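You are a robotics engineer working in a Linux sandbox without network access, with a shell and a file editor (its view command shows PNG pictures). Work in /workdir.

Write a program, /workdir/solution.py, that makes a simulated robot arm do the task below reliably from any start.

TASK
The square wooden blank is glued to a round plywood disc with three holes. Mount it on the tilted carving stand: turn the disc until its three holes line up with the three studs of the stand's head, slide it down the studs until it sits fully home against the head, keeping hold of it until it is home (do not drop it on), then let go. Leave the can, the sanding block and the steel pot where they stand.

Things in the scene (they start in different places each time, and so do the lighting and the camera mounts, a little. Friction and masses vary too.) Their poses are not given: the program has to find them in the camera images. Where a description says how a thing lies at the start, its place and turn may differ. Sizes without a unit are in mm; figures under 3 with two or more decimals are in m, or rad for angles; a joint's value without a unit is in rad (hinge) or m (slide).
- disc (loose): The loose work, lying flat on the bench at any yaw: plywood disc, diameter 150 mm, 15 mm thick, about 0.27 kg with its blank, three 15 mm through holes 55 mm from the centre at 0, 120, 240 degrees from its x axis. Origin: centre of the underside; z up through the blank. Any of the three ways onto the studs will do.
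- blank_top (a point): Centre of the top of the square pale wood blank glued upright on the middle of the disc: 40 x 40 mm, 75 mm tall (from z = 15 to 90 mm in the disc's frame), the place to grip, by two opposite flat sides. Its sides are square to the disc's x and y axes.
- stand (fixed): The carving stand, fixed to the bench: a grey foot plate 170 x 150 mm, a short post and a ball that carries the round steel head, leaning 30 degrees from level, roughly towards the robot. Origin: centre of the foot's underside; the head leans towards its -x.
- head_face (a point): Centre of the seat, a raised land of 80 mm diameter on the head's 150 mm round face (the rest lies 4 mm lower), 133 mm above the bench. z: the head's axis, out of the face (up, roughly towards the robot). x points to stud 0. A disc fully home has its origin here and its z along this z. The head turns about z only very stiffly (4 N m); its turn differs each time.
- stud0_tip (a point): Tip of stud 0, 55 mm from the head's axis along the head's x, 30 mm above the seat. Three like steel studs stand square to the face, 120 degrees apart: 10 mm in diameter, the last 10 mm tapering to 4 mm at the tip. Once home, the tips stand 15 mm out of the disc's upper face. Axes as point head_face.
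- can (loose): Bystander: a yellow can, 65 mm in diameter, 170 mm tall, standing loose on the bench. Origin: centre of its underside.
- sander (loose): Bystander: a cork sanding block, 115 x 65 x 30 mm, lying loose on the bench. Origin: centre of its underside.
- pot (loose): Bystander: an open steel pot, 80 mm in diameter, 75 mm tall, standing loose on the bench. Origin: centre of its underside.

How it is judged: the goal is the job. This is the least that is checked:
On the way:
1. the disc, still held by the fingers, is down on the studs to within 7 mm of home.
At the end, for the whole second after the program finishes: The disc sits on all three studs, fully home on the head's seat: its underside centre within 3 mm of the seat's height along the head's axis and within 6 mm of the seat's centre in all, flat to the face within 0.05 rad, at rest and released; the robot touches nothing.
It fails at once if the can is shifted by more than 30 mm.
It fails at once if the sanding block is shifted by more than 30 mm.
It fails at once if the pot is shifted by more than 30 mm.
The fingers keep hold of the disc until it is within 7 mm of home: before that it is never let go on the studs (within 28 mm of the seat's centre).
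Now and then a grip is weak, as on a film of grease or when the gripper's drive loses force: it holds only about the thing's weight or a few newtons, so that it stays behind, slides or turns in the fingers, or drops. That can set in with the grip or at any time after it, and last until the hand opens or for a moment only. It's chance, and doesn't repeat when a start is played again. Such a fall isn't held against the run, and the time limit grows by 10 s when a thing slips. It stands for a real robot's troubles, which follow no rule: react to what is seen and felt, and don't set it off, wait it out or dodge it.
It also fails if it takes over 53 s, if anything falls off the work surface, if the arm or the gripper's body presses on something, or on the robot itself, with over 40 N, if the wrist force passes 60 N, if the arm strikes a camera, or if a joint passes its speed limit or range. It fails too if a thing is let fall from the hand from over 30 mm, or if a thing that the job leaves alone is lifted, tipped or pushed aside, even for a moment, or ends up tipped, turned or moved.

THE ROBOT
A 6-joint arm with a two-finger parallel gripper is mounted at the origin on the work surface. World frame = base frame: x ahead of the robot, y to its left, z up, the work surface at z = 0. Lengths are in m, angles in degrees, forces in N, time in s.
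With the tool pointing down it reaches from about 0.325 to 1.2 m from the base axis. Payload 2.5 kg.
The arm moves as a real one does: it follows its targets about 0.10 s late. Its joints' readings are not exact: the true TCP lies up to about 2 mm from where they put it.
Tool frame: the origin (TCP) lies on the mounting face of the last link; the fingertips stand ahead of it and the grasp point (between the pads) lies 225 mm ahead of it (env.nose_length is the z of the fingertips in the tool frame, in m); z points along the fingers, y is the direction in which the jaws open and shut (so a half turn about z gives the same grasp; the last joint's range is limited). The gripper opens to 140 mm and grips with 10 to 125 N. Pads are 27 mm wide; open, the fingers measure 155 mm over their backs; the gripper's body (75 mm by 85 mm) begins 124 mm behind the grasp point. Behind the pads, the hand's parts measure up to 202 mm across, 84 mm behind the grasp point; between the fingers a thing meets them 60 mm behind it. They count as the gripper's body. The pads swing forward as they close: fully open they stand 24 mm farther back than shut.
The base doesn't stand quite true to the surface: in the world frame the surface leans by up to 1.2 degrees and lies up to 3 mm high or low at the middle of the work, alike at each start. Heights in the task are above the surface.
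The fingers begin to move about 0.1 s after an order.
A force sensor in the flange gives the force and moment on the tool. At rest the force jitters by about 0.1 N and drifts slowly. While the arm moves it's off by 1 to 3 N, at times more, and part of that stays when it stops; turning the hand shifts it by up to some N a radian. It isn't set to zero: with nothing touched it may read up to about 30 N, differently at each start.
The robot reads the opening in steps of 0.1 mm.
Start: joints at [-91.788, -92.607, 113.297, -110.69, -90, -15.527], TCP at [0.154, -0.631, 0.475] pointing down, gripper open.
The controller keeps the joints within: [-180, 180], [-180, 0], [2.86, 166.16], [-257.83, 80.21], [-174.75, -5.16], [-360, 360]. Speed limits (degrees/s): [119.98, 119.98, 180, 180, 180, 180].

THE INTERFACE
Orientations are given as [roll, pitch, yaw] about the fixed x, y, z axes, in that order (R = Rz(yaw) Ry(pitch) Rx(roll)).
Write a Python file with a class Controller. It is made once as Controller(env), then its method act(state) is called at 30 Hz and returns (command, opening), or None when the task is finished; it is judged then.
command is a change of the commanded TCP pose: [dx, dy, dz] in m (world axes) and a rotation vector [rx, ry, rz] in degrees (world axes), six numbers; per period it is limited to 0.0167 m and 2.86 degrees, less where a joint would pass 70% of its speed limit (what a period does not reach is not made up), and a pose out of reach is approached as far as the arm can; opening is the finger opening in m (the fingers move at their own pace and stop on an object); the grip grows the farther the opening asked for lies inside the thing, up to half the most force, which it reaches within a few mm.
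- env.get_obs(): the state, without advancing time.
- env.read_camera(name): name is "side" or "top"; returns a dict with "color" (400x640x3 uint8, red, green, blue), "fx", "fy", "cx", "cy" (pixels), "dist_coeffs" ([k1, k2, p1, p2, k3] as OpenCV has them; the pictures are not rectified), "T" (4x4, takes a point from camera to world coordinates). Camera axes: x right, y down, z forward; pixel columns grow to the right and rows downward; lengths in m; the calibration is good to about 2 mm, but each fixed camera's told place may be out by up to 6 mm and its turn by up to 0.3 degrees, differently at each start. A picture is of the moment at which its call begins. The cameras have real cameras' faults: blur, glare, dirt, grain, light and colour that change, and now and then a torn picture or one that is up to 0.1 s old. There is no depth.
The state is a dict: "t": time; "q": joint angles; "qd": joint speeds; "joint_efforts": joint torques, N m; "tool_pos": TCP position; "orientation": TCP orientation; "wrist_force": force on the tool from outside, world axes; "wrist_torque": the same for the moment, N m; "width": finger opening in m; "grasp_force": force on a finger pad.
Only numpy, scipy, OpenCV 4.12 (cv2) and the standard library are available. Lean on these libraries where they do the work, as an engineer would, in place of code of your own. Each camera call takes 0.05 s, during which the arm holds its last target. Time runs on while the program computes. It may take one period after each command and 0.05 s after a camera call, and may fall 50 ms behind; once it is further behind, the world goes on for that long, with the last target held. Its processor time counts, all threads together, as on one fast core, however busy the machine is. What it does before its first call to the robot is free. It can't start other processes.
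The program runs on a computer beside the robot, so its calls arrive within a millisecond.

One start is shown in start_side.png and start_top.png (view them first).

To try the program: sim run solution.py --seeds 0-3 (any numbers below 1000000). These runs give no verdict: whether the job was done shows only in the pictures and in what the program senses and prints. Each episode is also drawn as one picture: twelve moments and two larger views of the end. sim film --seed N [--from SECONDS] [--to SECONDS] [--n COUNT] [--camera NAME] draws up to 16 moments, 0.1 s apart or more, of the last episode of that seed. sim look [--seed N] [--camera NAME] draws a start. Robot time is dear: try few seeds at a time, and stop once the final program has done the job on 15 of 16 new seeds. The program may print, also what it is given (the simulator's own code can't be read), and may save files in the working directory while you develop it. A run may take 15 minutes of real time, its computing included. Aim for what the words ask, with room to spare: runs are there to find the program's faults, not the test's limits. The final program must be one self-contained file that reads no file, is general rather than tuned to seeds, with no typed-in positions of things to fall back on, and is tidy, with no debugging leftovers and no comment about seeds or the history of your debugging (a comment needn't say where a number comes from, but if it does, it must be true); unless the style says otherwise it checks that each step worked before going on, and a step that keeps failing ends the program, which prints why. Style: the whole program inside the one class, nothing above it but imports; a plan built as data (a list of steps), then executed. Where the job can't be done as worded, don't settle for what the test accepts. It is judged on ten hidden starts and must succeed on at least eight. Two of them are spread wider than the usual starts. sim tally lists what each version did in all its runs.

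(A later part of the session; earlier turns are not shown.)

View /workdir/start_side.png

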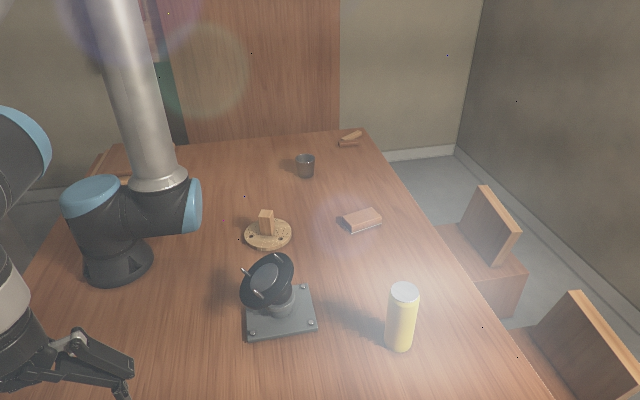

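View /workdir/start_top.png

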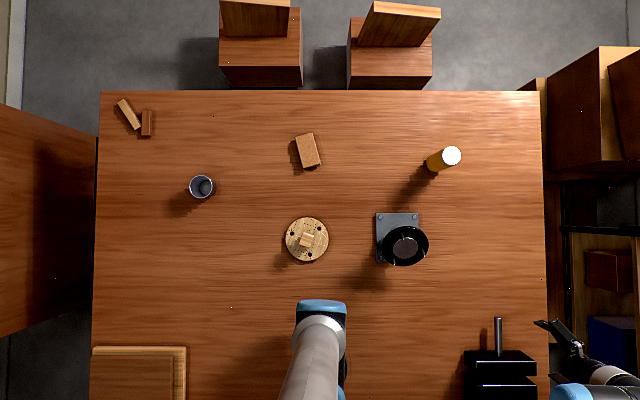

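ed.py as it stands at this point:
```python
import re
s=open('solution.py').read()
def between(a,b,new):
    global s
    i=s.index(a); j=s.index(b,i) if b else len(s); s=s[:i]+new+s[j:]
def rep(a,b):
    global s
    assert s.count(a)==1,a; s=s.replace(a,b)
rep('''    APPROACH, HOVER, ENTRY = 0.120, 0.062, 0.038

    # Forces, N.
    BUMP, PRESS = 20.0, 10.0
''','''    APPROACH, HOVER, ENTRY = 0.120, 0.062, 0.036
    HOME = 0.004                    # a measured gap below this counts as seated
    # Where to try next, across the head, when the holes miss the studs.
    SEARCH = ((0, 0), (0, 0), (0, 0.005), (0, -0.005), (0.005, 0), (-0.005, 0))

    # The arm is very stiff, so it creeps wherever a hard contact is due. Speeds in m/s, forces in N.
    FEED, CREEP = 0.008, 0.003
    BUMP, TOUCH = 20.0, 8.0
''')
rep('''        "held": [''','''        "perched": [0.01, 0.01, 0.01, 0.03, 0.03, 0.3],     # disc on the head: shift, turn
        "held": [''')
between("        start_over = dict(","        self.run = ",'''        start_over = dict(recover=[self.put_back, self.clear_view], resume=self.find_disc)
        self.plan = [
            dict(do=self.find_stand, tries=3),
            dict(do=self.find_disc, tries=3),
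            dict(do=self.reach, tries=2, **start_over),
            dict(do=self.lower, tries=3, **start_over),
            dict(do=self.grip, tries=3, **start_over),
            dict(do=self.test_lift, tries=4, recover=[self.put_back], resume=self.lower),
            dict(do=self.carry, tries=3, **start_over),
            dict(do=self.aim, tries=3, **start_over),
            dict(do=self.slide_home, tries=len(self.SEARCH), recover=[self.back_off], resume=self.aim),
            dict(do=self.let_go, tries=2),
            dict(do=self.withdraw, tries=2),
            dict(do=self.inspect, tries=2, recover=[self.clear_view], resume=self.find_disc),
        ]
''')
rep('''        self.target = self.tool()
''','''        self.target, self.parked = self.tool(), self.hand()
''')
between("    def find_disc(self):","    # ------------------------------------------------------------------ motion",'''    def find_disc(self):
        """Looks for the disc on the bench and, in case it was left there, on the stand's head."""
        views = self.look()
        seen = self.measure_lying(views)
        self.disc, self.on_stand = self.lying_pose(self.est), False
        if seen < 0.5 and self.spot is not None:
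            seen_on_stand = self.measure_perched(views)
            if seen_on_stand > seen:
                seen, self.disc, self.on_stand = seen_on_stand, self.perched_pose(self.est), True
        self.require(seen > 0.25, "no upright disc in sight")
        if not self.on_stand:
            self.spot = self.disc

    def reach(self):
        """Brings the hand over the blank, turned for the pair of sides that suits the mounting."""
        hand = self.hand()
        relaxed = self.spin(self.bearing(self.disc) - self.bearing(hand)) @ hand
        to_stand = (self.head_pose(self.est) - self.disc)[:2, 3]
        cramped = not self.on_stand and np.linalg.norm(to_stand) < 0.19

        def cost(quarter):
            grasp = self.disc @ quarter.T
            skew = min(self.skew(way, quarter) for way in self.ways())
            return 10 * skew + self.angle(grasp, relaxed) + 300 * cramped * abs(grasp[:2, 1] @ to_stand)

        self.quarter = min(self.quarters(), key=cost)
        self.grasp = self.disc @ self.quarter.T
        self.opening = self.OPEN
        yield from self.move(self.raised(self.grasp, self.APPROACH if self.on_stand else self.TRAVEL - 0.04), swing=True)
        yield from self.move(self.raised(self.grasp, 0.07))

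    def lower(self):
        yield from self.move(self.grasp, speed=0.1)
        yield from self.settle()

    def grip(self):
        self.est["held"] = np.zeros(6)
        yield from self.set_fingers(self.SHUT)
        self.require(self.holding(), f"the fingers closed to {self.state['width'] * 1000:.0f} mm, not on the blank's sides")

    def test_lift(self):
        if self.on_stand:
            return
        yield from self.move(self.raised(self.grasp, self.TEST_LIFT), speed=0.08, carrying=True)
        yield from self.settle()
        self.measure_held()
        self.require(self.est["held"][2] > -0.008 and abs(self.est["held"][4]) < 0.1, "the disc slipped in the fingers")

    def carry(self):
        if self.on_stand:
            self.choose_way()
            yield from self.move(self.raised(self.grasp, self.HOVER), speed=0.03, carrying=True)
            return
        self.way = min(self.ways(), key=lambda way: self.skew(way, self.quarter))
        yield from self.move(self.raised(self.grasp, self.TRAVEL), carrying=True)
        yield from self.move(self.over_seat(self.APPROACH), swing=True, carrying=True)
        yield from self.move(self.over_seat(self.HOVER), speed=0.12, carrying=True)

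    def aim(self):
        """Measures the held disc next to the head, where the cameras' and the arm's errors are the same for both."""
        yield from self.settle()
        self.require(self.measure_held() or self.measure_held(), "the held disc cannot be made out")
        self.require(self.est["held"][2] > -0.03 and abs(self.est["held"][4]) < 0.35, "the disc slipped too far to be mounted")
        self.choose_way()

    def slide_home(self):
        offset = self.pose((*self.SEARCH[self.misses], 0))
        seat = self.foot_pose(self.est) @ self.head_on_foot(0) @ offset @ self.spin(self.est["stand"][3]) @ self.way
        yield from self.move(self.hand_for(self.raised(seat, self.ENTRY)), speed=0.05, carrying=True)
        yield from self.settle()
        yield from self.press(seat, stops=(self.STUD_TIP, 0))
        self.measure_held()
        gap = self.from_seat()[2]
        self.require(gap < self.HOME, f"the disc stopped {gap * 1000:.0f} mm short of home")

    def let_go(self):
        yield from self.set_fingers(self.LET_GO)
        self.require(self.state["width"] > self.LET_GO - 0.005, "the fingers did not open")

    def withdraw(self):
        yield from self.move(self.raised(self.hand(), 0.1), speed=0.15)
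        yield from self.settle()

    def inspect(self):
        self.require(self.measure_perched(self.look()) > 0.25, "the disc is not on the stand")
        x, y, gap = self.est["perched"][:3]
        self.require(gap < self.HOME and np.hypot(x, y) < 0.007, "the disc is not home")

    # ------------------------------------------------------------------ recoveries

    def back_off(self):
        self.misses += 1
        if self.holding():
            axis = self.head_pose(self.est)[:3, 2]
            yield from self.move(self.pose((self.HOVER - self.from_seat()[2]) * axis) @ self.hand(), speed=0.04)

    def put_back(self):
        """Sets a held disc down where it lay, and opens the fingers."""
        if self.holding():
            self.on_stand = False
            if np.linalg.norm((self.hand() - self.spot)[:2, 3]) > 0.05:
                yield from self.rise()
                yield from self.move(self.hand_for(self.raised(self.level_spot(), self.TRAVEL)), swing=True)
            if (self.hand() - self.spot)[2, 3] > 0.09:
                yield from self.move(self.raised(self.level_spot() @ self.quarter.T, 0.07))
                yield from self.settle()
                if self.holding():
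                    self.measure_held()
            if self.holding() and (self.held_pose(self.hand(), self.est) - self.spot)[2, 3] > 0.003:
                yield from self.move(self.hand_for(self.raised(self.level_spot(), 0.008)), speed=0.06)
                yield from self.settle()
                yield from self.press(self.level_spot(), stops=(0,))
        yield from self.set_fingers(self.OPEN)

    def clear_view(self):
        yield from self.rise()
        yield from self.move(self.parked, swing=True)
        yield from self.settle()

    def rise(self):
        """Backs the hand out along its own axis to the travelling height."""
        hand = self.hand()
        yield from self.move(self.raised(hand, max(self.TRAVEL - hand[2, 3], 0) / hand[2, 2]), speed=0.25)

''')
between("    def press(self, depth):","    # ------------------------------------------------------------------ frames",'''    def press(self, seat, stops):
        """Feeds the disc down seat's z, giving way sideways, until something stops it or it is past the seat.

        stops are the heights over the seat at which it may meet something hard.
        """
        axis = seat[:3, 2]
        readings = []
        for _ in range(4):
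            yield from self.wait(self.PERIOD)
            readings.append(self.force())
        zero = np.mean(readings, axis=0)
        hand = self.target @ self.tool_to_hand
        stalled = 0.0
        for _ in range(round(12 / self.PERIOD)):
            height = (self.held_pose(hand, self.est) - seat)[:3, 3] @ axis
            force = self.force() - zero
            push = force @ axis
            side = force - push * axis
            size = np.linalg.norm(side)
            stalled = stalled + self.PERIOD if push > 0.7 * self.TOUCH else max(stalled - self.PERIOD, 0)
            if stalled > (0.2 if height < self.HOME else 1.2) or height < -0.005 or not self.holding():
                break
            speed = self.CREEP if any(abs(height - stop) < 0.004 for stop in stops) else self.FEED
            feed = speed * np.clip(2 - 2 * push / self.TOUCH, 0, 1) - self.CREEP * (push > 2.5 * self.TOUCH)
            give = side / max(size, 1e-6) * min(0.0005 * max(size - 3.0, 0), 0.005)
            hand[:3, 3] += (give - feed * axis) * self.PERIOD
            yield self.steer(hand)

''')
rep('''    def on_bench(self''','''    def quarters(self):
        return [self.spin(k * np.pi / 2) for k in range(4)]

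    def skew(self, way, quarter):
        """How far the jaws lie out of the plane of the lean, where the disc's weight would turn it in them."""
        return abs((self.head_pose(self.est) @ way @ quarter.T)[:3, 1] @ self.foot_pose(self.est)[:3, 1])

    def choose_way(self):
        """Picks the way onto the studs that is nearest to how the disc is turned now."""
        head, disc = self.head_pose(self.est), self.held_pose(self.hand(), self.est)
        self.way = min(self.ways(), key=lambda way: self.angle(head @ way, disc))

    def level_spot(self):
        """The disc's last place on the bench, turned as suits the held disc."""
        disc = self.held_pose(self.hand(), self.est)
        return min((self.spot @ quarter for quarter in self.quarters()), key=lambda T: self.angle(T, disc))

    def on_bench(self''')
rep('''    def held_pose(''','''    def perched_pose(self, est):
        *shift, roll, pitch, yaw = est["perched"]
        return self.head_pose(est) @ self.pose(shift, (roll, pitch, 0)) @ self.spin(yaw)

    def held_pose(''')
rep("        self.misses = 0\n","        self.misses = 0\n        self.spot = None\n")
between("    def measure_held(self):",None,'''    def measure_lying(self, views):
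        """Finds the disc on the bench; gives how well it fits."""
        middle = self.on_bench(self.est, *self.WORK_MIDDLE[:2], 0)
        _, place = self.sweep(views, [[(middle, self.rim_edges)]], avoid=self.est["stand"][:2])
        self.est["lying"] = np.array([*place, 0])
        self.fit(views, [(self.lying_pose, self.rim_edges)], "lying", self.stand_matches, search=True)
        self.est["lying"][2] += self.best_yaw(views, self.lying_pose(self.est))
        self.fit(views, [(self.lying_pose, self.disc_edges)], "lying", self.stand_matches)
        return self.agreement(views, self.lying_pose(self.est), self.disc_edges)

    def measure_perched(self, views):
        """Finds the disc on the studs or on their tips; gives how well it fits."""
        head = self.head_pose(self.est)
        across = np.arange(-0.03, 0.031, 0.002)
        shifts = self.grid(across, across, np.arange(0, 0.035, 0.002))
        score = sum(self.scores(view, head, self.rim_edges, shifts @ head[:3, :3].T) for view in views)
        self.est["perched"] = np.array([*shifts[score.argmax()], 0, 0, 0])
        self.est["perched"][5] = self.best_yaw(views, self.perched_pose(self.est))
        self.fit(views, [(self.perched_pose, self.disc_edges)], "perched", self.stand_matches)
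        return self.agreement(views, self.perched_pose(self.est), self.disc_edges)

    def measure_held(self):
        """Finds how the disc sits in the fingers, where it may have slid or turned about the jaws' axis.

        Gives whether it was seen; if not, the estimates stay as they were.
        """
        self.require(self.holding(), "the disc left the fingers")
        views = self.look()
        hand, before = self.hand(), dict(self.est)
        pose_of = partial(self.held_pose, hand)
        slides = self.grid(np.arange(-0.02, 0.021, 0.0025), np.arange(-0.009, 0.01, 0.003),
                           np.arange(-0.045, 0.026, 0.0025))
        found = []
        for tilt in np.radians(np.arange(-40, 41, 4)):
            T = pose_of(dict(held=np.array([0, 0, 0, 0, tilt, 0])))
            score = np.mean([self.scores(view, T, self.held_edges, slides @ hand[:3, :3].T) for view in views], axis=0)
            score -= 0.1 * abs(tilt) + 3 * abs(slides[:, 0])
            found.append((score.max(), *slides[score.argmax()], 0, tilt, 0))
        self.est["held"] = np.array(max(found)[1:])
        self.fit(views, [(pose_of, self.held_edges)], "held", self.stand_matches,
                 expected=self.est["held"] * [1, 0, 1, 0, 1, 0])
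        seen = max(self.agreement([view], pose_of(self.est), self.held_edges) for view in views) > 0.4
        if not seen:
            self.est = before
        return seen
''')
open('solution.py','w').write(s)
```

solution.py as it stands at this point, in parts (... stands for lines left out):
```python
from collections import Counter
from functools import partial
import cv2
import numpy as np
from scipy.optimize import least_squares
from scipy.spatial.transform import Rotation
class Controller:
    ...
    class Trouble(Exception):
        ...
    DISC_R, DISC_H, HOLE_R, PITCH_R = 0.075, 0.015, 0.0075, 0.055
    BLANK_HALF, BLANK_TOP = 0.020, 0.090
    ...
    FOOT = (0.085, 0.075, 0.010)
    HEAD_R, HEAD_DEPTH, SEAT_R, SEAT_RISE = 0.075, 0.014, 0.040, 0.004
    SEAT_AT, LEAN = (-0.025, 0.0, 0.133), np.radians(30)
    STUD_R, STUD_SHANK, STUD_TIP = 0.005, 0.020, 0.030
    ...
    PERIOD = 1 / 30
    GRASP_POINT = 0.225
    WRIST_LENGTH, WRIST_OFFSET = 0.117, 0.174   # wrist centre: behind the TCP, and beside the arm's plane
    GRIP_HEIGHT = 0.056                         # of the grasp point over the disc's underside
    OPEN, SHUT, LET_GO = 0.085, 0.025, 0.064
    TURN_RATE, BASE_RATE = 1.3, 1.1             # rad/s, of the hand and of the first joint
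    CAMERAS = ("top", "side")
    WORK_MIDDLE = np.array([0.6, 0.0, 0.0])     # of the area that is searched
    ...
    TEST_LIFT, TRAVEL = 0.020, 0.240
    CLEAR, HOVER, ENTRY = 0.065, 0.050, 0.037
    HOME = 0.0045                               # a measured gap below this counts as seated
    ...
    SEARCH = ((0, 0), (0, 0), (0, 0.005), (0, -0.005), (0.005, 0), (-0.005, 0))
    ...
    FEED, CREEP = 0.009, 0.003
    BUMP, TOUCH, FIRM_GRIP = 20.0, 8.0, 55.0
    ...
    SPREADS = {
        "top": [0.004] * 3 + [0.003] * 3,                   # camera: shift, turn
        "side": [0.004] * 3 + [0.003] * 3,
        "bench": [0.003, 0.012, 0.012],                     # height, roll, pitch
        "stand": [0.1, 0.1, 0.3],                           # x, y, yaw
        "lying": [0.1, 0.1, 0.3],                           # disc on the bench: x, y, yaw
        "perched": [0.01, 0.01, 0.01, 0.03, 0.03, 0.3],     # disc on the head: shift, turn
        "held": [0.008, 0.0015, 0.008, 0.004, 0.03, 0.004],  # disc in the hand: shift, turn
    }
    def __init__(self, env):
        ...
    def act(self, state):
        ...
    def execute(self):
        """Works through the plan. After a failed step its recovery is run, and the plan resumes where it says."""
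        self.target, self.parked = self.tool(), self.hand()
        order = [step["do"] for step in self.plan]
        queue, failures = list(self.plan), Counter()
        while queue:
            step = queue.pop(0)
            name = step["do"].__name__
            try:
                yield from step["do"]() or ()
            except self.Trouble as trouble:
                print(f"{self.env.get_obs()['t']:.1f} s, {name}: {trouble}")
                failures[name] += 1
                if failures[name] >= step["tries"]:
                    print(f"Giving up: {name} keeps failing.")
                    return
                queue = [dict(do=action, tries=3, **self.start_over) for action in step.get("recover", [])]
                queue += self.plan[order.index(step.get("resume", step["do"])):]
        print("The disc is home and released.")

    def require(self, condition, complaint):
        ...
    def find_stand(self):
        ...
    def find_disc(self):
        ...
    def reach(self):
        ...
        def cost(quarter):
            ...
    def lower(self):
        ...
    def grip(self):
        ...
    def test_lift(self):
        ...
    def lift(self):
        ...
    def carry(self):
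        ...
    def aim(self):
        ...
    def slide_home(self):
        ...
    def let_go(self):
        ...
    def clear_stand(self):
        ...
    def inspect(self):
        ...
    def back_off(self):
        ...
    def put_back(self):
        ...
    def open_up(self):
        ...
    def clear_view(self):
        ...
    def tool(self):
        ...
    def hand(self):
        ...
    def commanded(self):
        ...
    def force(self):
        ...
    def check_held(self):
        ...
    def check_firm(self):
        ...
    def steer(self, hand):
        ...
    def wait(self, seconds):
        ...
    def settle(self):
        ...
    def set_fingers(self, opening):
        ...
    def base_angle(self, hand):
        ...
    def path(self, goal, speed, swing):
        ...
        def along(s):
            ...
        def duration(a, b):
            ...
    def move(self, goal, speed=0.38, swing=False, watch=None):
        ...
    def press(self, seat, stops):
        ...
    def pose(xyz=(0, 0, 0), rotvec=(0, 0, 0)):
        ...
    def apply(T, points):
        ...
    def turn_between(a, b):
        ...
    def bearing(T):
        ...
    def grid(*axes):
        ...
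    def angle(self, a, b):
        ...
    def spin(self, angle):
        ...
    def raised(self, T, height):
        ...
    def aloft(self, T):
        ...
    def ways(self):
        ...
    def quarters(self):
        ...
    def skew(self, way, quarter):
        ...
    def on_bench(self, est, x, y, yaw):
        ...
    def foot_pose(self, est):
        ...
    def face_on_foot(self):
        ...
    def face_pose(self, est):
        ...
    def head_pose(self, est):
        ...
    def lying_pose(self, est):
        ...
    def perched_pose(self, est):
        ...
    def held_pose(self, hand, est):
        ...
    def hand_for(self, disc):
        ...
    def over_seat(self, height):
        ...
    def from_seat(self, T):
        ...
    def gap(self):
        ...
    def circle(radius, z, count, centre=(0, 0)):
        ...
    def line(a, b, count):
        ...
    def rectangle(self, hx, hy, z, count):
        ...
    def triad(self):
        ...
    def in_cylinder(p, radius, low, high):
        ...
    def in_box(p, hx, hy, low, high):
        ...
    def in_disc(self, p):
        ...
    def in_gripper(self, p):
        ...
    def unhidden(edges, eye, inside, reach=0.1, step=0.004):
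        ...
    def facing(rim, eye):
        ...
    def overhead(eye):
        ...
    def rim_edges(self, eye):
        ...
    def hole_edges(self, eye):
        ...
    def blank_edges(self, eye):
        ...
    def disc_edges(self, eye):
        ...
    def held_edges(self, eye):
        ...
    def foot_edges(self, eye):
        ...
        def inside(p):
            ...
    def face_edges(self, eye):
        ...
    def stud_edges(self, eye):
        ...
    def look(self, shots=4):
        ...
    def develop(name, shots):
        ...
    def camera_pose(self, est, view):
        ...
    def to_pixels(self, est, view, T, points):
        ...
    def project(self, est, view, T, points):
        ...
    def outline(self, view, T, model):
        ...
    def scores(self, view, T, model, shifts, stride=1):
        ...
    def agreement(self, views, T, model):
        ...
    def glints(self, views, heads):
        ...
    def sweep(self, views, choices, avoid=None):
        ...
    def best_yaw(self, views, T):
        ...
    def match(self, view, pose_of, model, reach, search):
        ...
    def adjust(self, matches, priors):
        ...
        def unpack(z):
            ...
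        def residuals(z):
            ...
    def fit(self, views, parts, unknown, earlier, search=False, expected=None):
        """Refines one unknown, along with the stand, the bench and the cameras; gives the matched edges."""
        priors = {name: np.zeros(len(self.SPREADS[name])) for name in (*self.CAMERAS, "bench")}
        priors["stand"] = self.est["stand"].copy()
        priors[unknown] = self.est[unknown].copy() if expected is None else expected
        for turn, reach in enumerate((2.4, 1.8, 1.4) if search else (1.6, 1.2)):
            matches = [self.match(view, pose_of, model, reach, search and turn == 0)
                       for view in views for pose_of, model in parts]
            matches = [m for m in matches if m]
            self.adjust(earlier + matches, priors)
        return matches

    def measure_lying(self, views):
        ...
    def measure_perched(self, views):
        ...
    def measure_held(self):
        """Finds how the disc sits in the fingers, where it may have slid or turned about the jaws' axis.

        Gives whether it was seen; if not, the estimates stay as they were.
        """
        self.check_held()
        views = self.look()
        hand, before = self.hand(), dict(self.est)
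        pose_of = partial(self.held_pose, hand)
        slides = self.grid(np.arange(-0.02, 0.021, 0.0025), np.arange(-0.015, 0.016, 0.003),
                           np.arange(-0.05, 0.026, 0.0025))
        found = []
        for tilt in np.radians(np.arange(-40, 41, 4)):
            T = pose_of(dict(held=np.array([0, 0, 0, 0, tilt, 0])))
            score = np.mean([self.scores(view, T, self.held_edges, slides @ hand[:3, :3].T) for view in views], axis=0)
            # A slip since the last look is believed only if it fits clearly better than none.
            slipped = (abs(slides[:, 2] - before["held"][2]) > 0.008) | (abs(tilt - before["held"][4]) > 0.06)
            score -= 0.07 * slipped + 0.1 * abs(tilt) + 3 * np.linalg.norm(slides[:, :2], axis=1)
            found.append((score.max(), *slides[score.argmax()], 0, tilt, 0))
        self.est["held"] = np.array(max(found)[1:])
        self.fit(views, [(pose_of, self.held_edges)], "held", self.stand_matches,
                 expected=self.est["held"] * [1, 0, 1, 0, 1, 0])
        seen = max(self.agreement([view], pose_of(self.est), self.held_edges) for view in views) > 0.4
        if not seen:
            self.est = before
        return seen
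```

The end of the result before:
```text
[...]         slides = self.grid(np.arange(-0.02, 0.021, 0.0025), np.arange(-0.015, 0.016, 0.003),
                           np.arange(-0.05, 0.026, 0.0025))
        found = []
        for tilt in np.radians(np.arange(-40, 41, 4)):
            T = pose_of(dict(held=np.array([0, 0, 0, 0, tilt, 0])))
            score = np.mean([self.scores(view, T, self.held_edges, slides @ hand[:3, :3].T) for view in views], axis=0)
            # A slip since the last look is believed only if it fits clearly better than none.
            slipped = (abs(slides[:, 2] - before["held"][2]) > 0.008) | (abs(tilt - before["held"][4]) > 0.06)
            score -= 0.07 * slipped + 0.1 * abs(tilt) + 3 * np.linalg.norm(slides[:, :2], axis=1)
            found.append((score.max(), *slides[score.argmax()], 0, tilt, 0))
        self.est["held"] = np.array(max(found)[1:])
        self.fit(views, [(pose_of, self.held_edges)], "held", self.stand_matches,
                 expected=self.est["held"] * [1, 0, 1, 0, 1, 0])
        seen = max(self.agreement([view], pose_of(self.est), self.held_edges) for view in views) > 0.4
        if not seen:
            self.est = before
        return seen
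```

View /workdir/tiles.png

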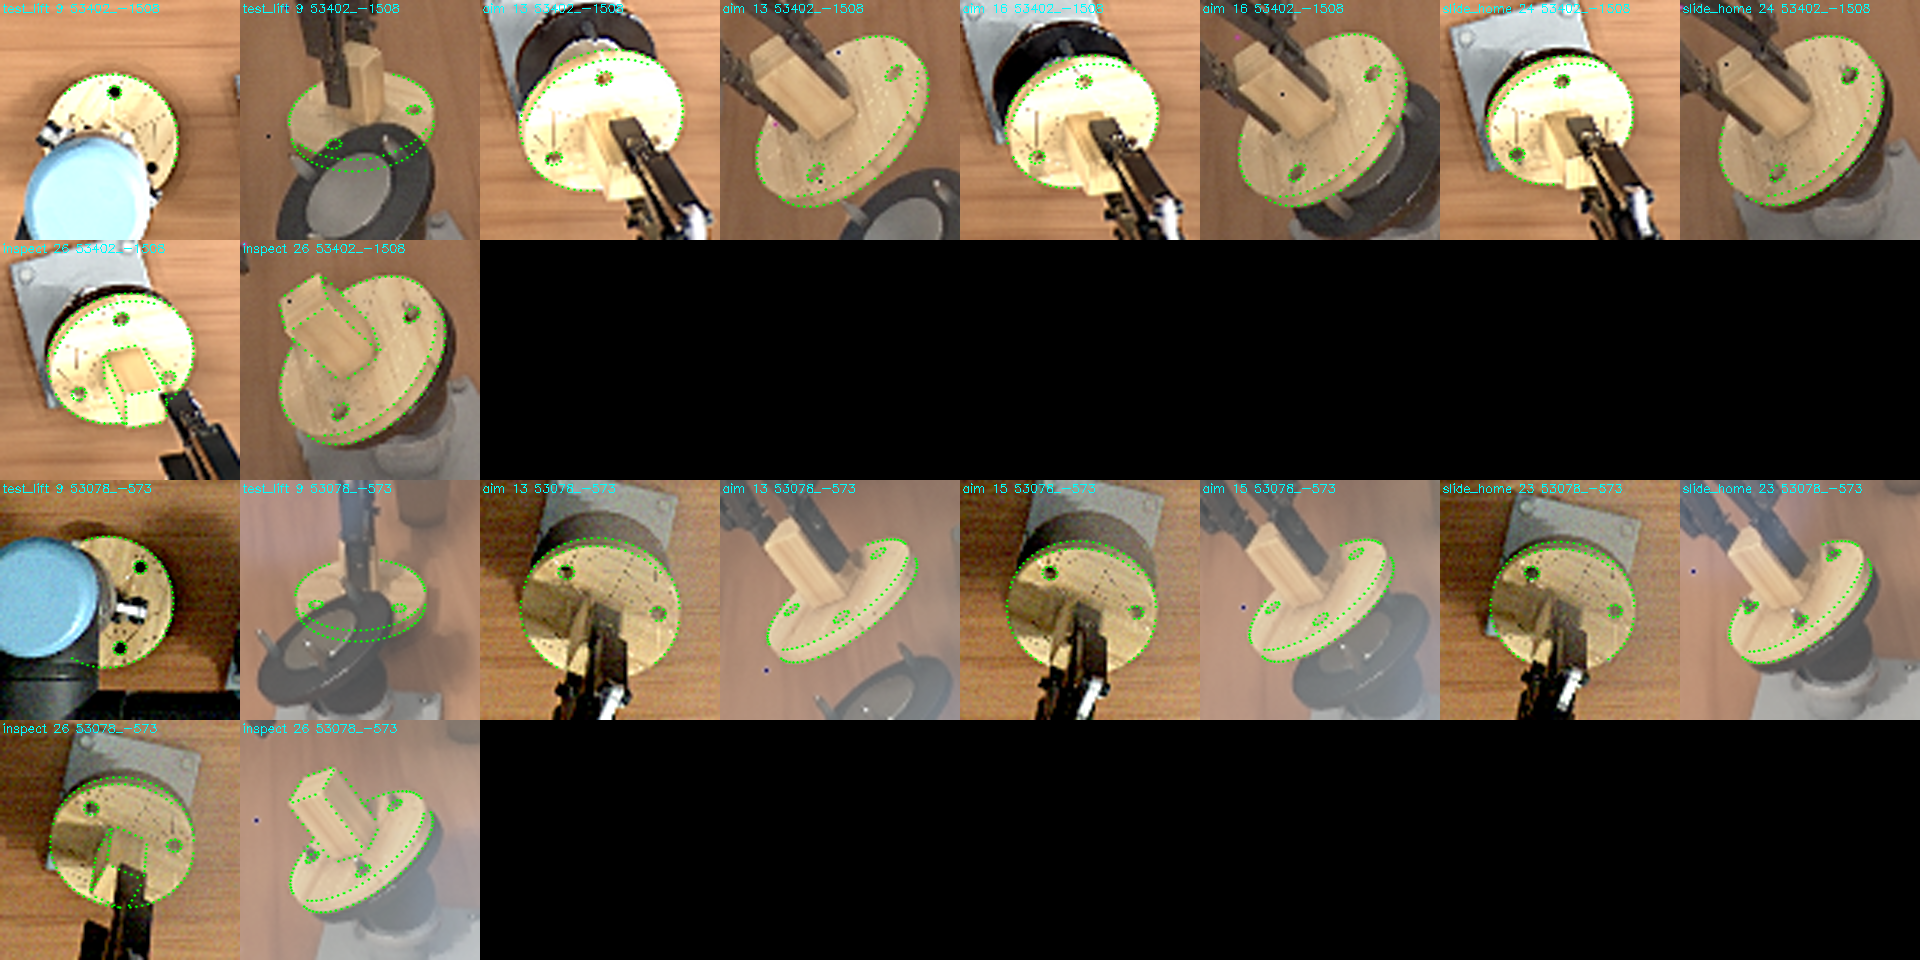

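```bash
cd /workdir; python3 - <<'E'
exec(open('ed.py').read().split("rep('''    APPROACH")[0])
rep('''        slides = self.grid(np.arange(-0.02, 0.021, 0.0025), np.arange(-0.015, 0.016, 0.003),
                           np.arange(-0.05, 0.026, 0.0025))''','''        slides = 0.003 * self.grid(np.arange(-10, 11), np.arange(-5, 6), np.arange(-17, 9))''')
rep("+ 3 * np.linalg.norm(slides","+ 2 * np.linalg.norm(slides")
rep("for turn, reach in","for stage, reach in"); rep("search and turn == 0","search and stage == 0")
rep('''        print("The disc is home and released.")''','''        x, y, gap = self.est["perched"][:3] * 1000
        print(f"The disc is home and released; seen {gap:.1f} mm over the seat and {np.hypot(x, y):.1f} mm off its centre.")''')
rep('''The disc is home and released; seen {gap:.1f} mm over the seat and {np.hypot(x, y):.1f} mm off its centre.''','''The disc is home and released: seen {gap:.1f} mm over the seat, {np.hypot(x, y):.1f} mm off centre.''')
open('solution.py','w').write(s)
E
awk 'length>120' solution.py; sim run solution.py --seeds 5000-5007
```

```text
seed 5000: ran (27.48 s, 2.18 s of it while the program computed)
  peaks (forces smoothed over 0.04 s; joint_speed as a share of its limit): {'wrist_N': 12.67, 'joint_speed': 0.6}
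  printed:
    The disc is home and released: seen 1.2 mm over the seat, 2.5 mm off centre.
seed 5001: ran (28.14 s, 2.21 s of it while the program computed)
  peaks (forces smoothed over 0.04 s; joint_speed as a share of its limit): {'wrist_N': 10.17, 'joint_speed': 0.49}
  printed:
    The disc is home and released: seen 1.3 mm over the seat, 2.7 mm off centre.
seed 5002: ran (26.64 s, 2.17 s of it while the program computed)
  peaks (forces smoothed over 0.04 s; joint_speed as a share of its limit): {'wrist_N': 10.6, 'joint_speed': 0.39}
  printed:
    The disc is home and released: seen 1.0 mm over the seat, 2.6 mm off centre.
seed 5003: ran (26.7 s, 2.17 s of it while the program computed)
  peaks (forces smoothed over 0.04 s; joint_speed as a share of its limit): {'wrist_N': 9.29, 'joint_speed': 0.31}
  printed:
    The disc is home and released: seen 1.5 mm over the seat, 2.4 mm off centre.
seed 5004: ran (28.27 s, 2.2 s of it while the program computed)
  peaks (forces smoothed over 0.04 s; joint_speed as a share of its limit): {'wrist_N': 9.73, 'joint_speed': 0.52}
  printed:
    The disc is home and released: seen 1.3 mm over the seat, 2.5 mm off centre.
seed 5005: ran (28.42 s, 2.18 s of it while the program computed)
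  peaks (forces smoothed over 0.04 s; joint_speed as a share of its limit): {'wrist_N': 8.88, 'joint_speed': 0.55}
  printed:
    The disc is home and released: seen 0.9 mm over the seat, 2.5 mm off centre.
seed 5006: ran (26.99 s, 2.12 s of it while the program computed)
  peaks (forces smoothed over 0.04 s; joint_speed as a share of its limit): {'wrist_N': 12.47, 'joint_speed': 0.3}
  printed:
    The disc is home and released: seen 1.0 mm over the seat, 3.0 mm off centre.
seed 5007: ran (28.17 s, 2.2 s of it while the program computed)
  peaks (forces smoothed over 0.04 s; joint_speed as a share of its limit): {'wrist_N': 10.41, 'joint_speed': 0.44}
  printed:
    The disc is home and released: seen 1.4 mm over the seat, 2.5 mm off centre.
seed 5000 drawn, picture: /workdir/pics/film_78_5000.png
seed 5001 drawn, picture: /workdir/pics/film_78_5001.png
seed 5002 drawn, picture: /workdir/pics/film_78_5002.png
seed 5003 drawn, picture: /workdir/pics/film_78_5003.png
seed 5004 drawn, picture: /workdir/pics/film_78_5004.png
seed 5005 drawn, picture: /workdir/pics/film_78_5005.png
seed 5006 drawn, picture: /workdir/pics/film_78_5006.png
seed 5007 drawn, picture: /workdir/pics/film_78_5007.png
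8 run
```

```bash
cd /workdir; sim run solution.py --seeds 5008-5015 | grep -v drawn; python3 - <<'E'
import cv2,glob,numpy as np
fs=sorted(glob.glob('/workdir/pics/film_*_50[01]?.png'),key=lambda f:f[-8:])
T=[]
for f in fs:
    im=cv2.imread(f); t=np.vstack([im[800:1010,90:540],im[770:1090,720:1170]]); cv2.putText(t,f[-8:-4],(4,18),0,.6,(0,255,255),2); T.append(t)
for k in (0,1): cv2.imwrite(f'/workdir/end{k}.png',np.vstack([np.hstack(T[8*k+r:8*k+r+4]) for r in (0,4)]))
E
sim tally
```

View /workdir/end0.png

View /workdir/end1.png

```text
seed 5008: ran (26.62 s, 2.18 s of it while the program computed)
  peaks (forces smoothed over 0.04 s; joint_speed as a share of its limit): {'wrist_N': 17.33, 'joint_speed': 0.36}
  printed:
    The disc is home and released: seen 1.5 mm over the seat, 2.8 mm off centre.
seed 5009: ran (28.16 s, 2.23 s of it while the program computed)
  peaks (forces smoothed over 0.04 s; joint_speed as a share of its limit): {'wrist_N': 10.46, 'joint_speed': 0.51}
  printed:
    The disc is home and released: seen 0.6 mm over the seat, 3.1 mm off centre.
seed 5010: ran (28.74 s, 2.21 s of it while the program computed)
  peaks (forces smoothed over 0.04 s; joint_speed as a share of its limit): {'wrist_N': 7.94, 'joint_speed': 0.34}
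  printed:
    The disc is home and released: seen 0.7 mm over the seat, 2.8 mm off centre.
seed 5011: ran (27.15 s, 2.15 s of it while the program computed)
  peaks (forces smoothed over 0.04 s; joint_speed as a share of its limit): {'wrist_N': 12.16, 'joint_speed': 0.54}
  printed:
    The disc is home and released: seen 1.3 mm over the seat, 2.3 mm off centre.
seed 5012: ran (27.52 s, 2.12 s of it while the program computed)
  peaks (forces smoothed over 0.04 s; joint_speed as a share of its limit): {'wrist_N': 15.34, 'joint_speed': 0.32}
  printed:
    The disc is home and released: seen 1.1 mm over the seat, 2.8 mm off centre.
seed 5013: ran (26.52 s, 2.16 s of it while the program computed)
  peaks (forces smoothed over 0.04 s; joint_speed as a share of its limit): {'wrist_N': 13.72, 'joint_speed': 0.38}
  printed:
    The disc is home and released: seen 1.7 mm over the seat, 2.2 mm off centre.
seed 5014: ran (26.8 s, 2.2 s of it while the program computed)
  peaks (forces smoothed over 0.04 s; joint_speed as a share of its limit): {'wrist_N': 13.97, 'joint_speed': 0.42}
  printed:
    The disc is home and released: seen 2.1 mm over the seat, 2.6 mm off centre.
seed 5015: ran (27.55 s, 2.18 s of it while the program computed)
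  peaks (forces smoothed over 0.04 s; joint_speed as a share of its limit): {'wrist_N': 13.01, 'joint_speed': 0.63}
  printed:
    The disc is home and released: seen 1.7 mm over the seat, 2.7 mm off centre.
8 run
versions 1-2: 50 runs
version 3, dev.py: 6 runs, on seeds 2-7; peak wrist force 13 N, highest fall 0 mm, largest shift of a thing to be left alone 0 mm
version 4, dev.py: 4 runs, on seeds 128-131; peak wrist force 13 N, highest fall 0 mm, largest shift of a thing to be left alone 0 mm
version 5, inj_132.py: 1 runs, on seeds 132; peak wrist force 12 N, highest fall 0 mm, largest shift of a thing to be left alone 0 mm
version 6, inj_133.py: 1 runs, on seeds 133; peak wrist force 13 N, highest fall 0 mm, largest shift of a thing to be left alone 0 mm
version 7, inj_134.py: 1 runs, on seeds 134; peak wrist force 5 N, highest fall 81 mm, largest shift of a thing to be left alone 0 mm
version 8, inj_135.py: 1 runs, on seeds 135; peak wrist force 30 N, highest fall 7 mm, largest shift of a thing to be left alone 0 mm
version 9, inj_134.py: 1 runs, on seeds 134; peak wrist force 5 N, highest fall 60 mm, largest shift of a thing to be left alone 0 mm
version 10, inj_135.py: 1 runs, on seeds 135; peak wrist force 14 N, highest fall 0 mm, largest shift of a thing to be left alone 0 mm
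version 11, inj_135.py: 1 runs, on seeds 135; peak wrist force 16 N, highest fall 0 mm, largest shift of a thing to be left alone 0 mm
version 12, inj_134.py: 1 runs, on seeds 134; peak wrist force 10 N, highest fall 179 mm, largest shift of a thing to be left alone 0 mm
version 13, dev.py: 2 runs, on seeds 103,123; peak wrist force 14 N, highest fall 0 mm, largest shift of a thing to be left alone 0 mm
version 14, solution.py as it stands: 16 runs, on seeds 5000-5015; peak wrist force 17 N, highest fall 0 mm, largest shift of a thing to be left alone 0 mm
```

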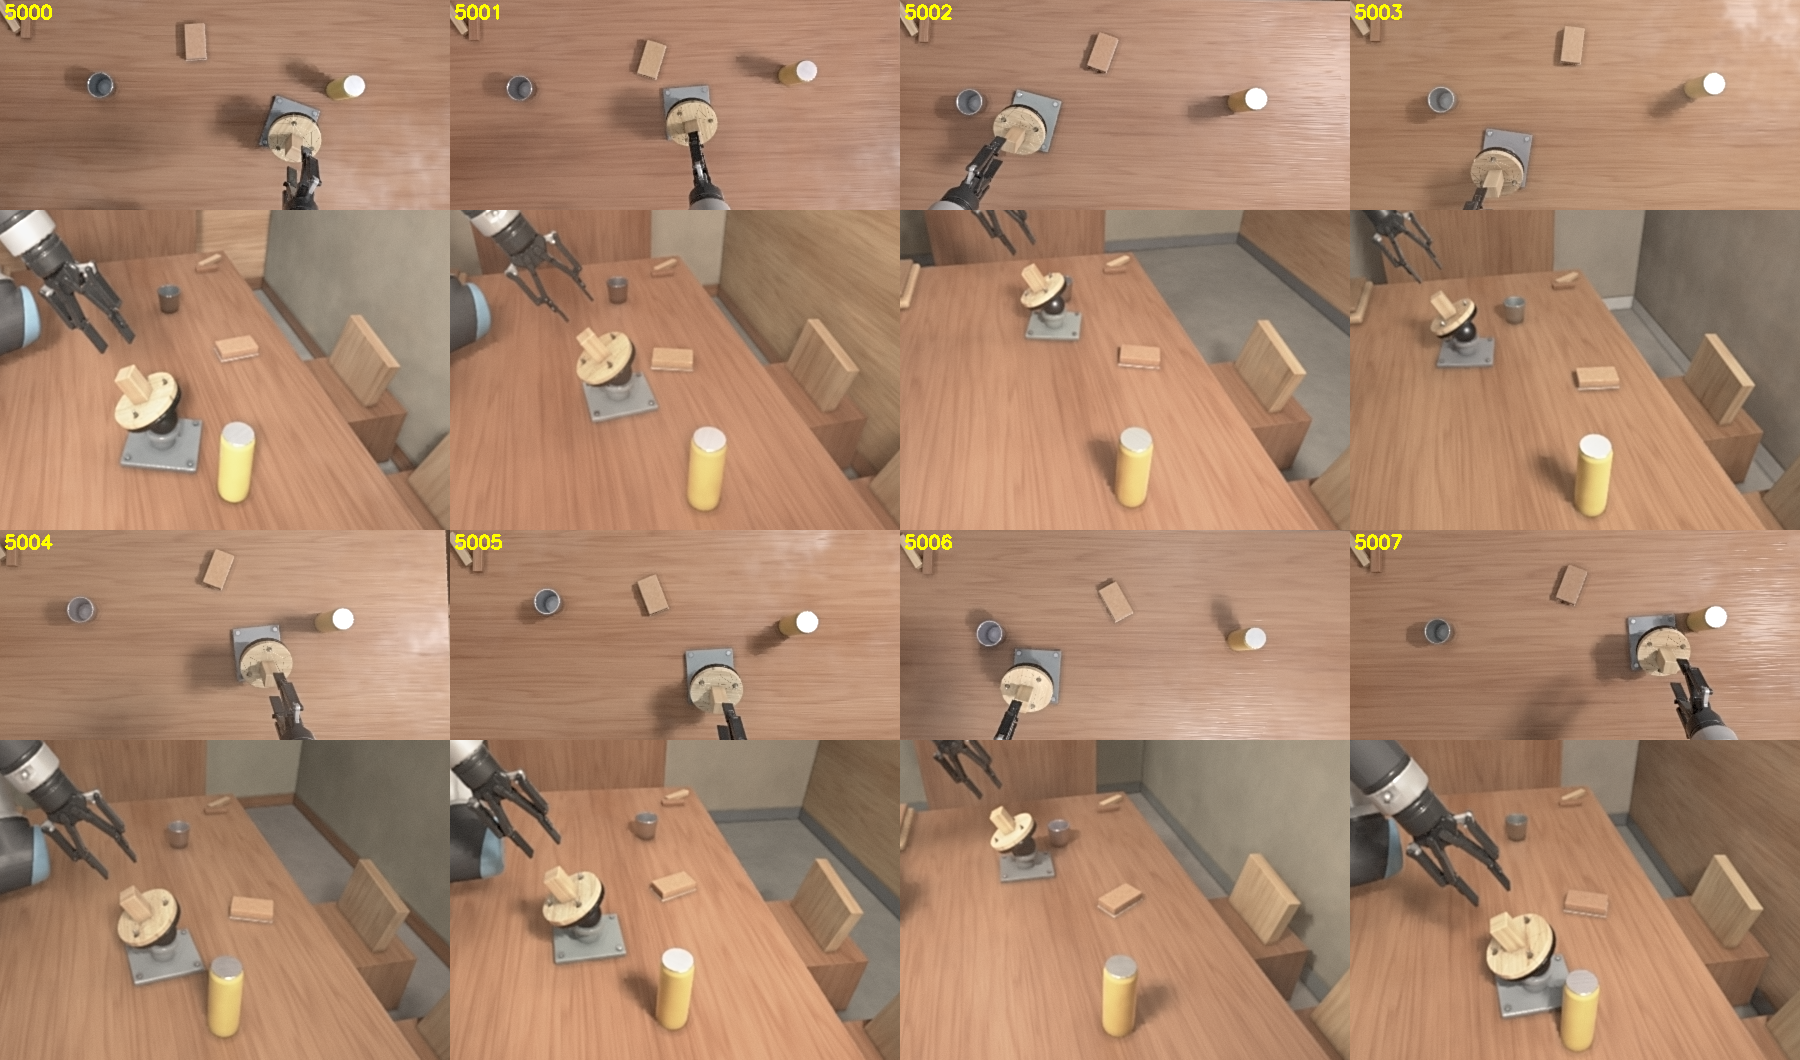

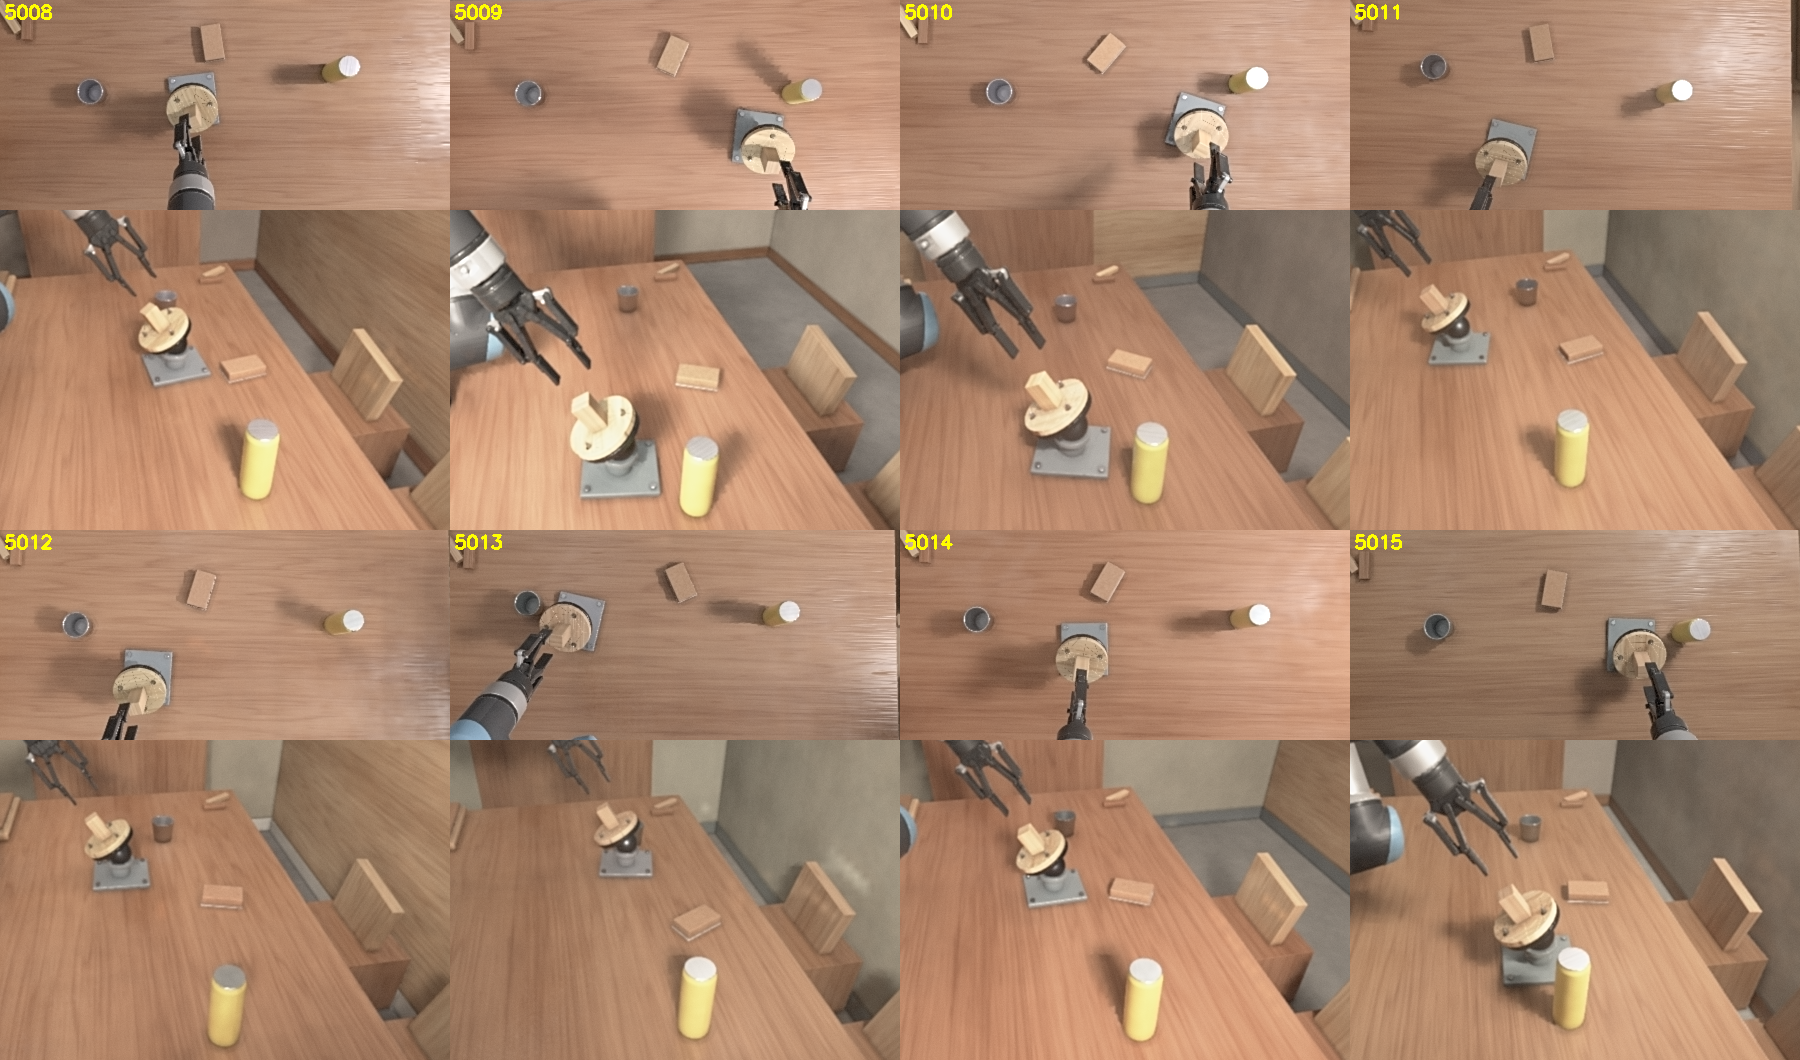

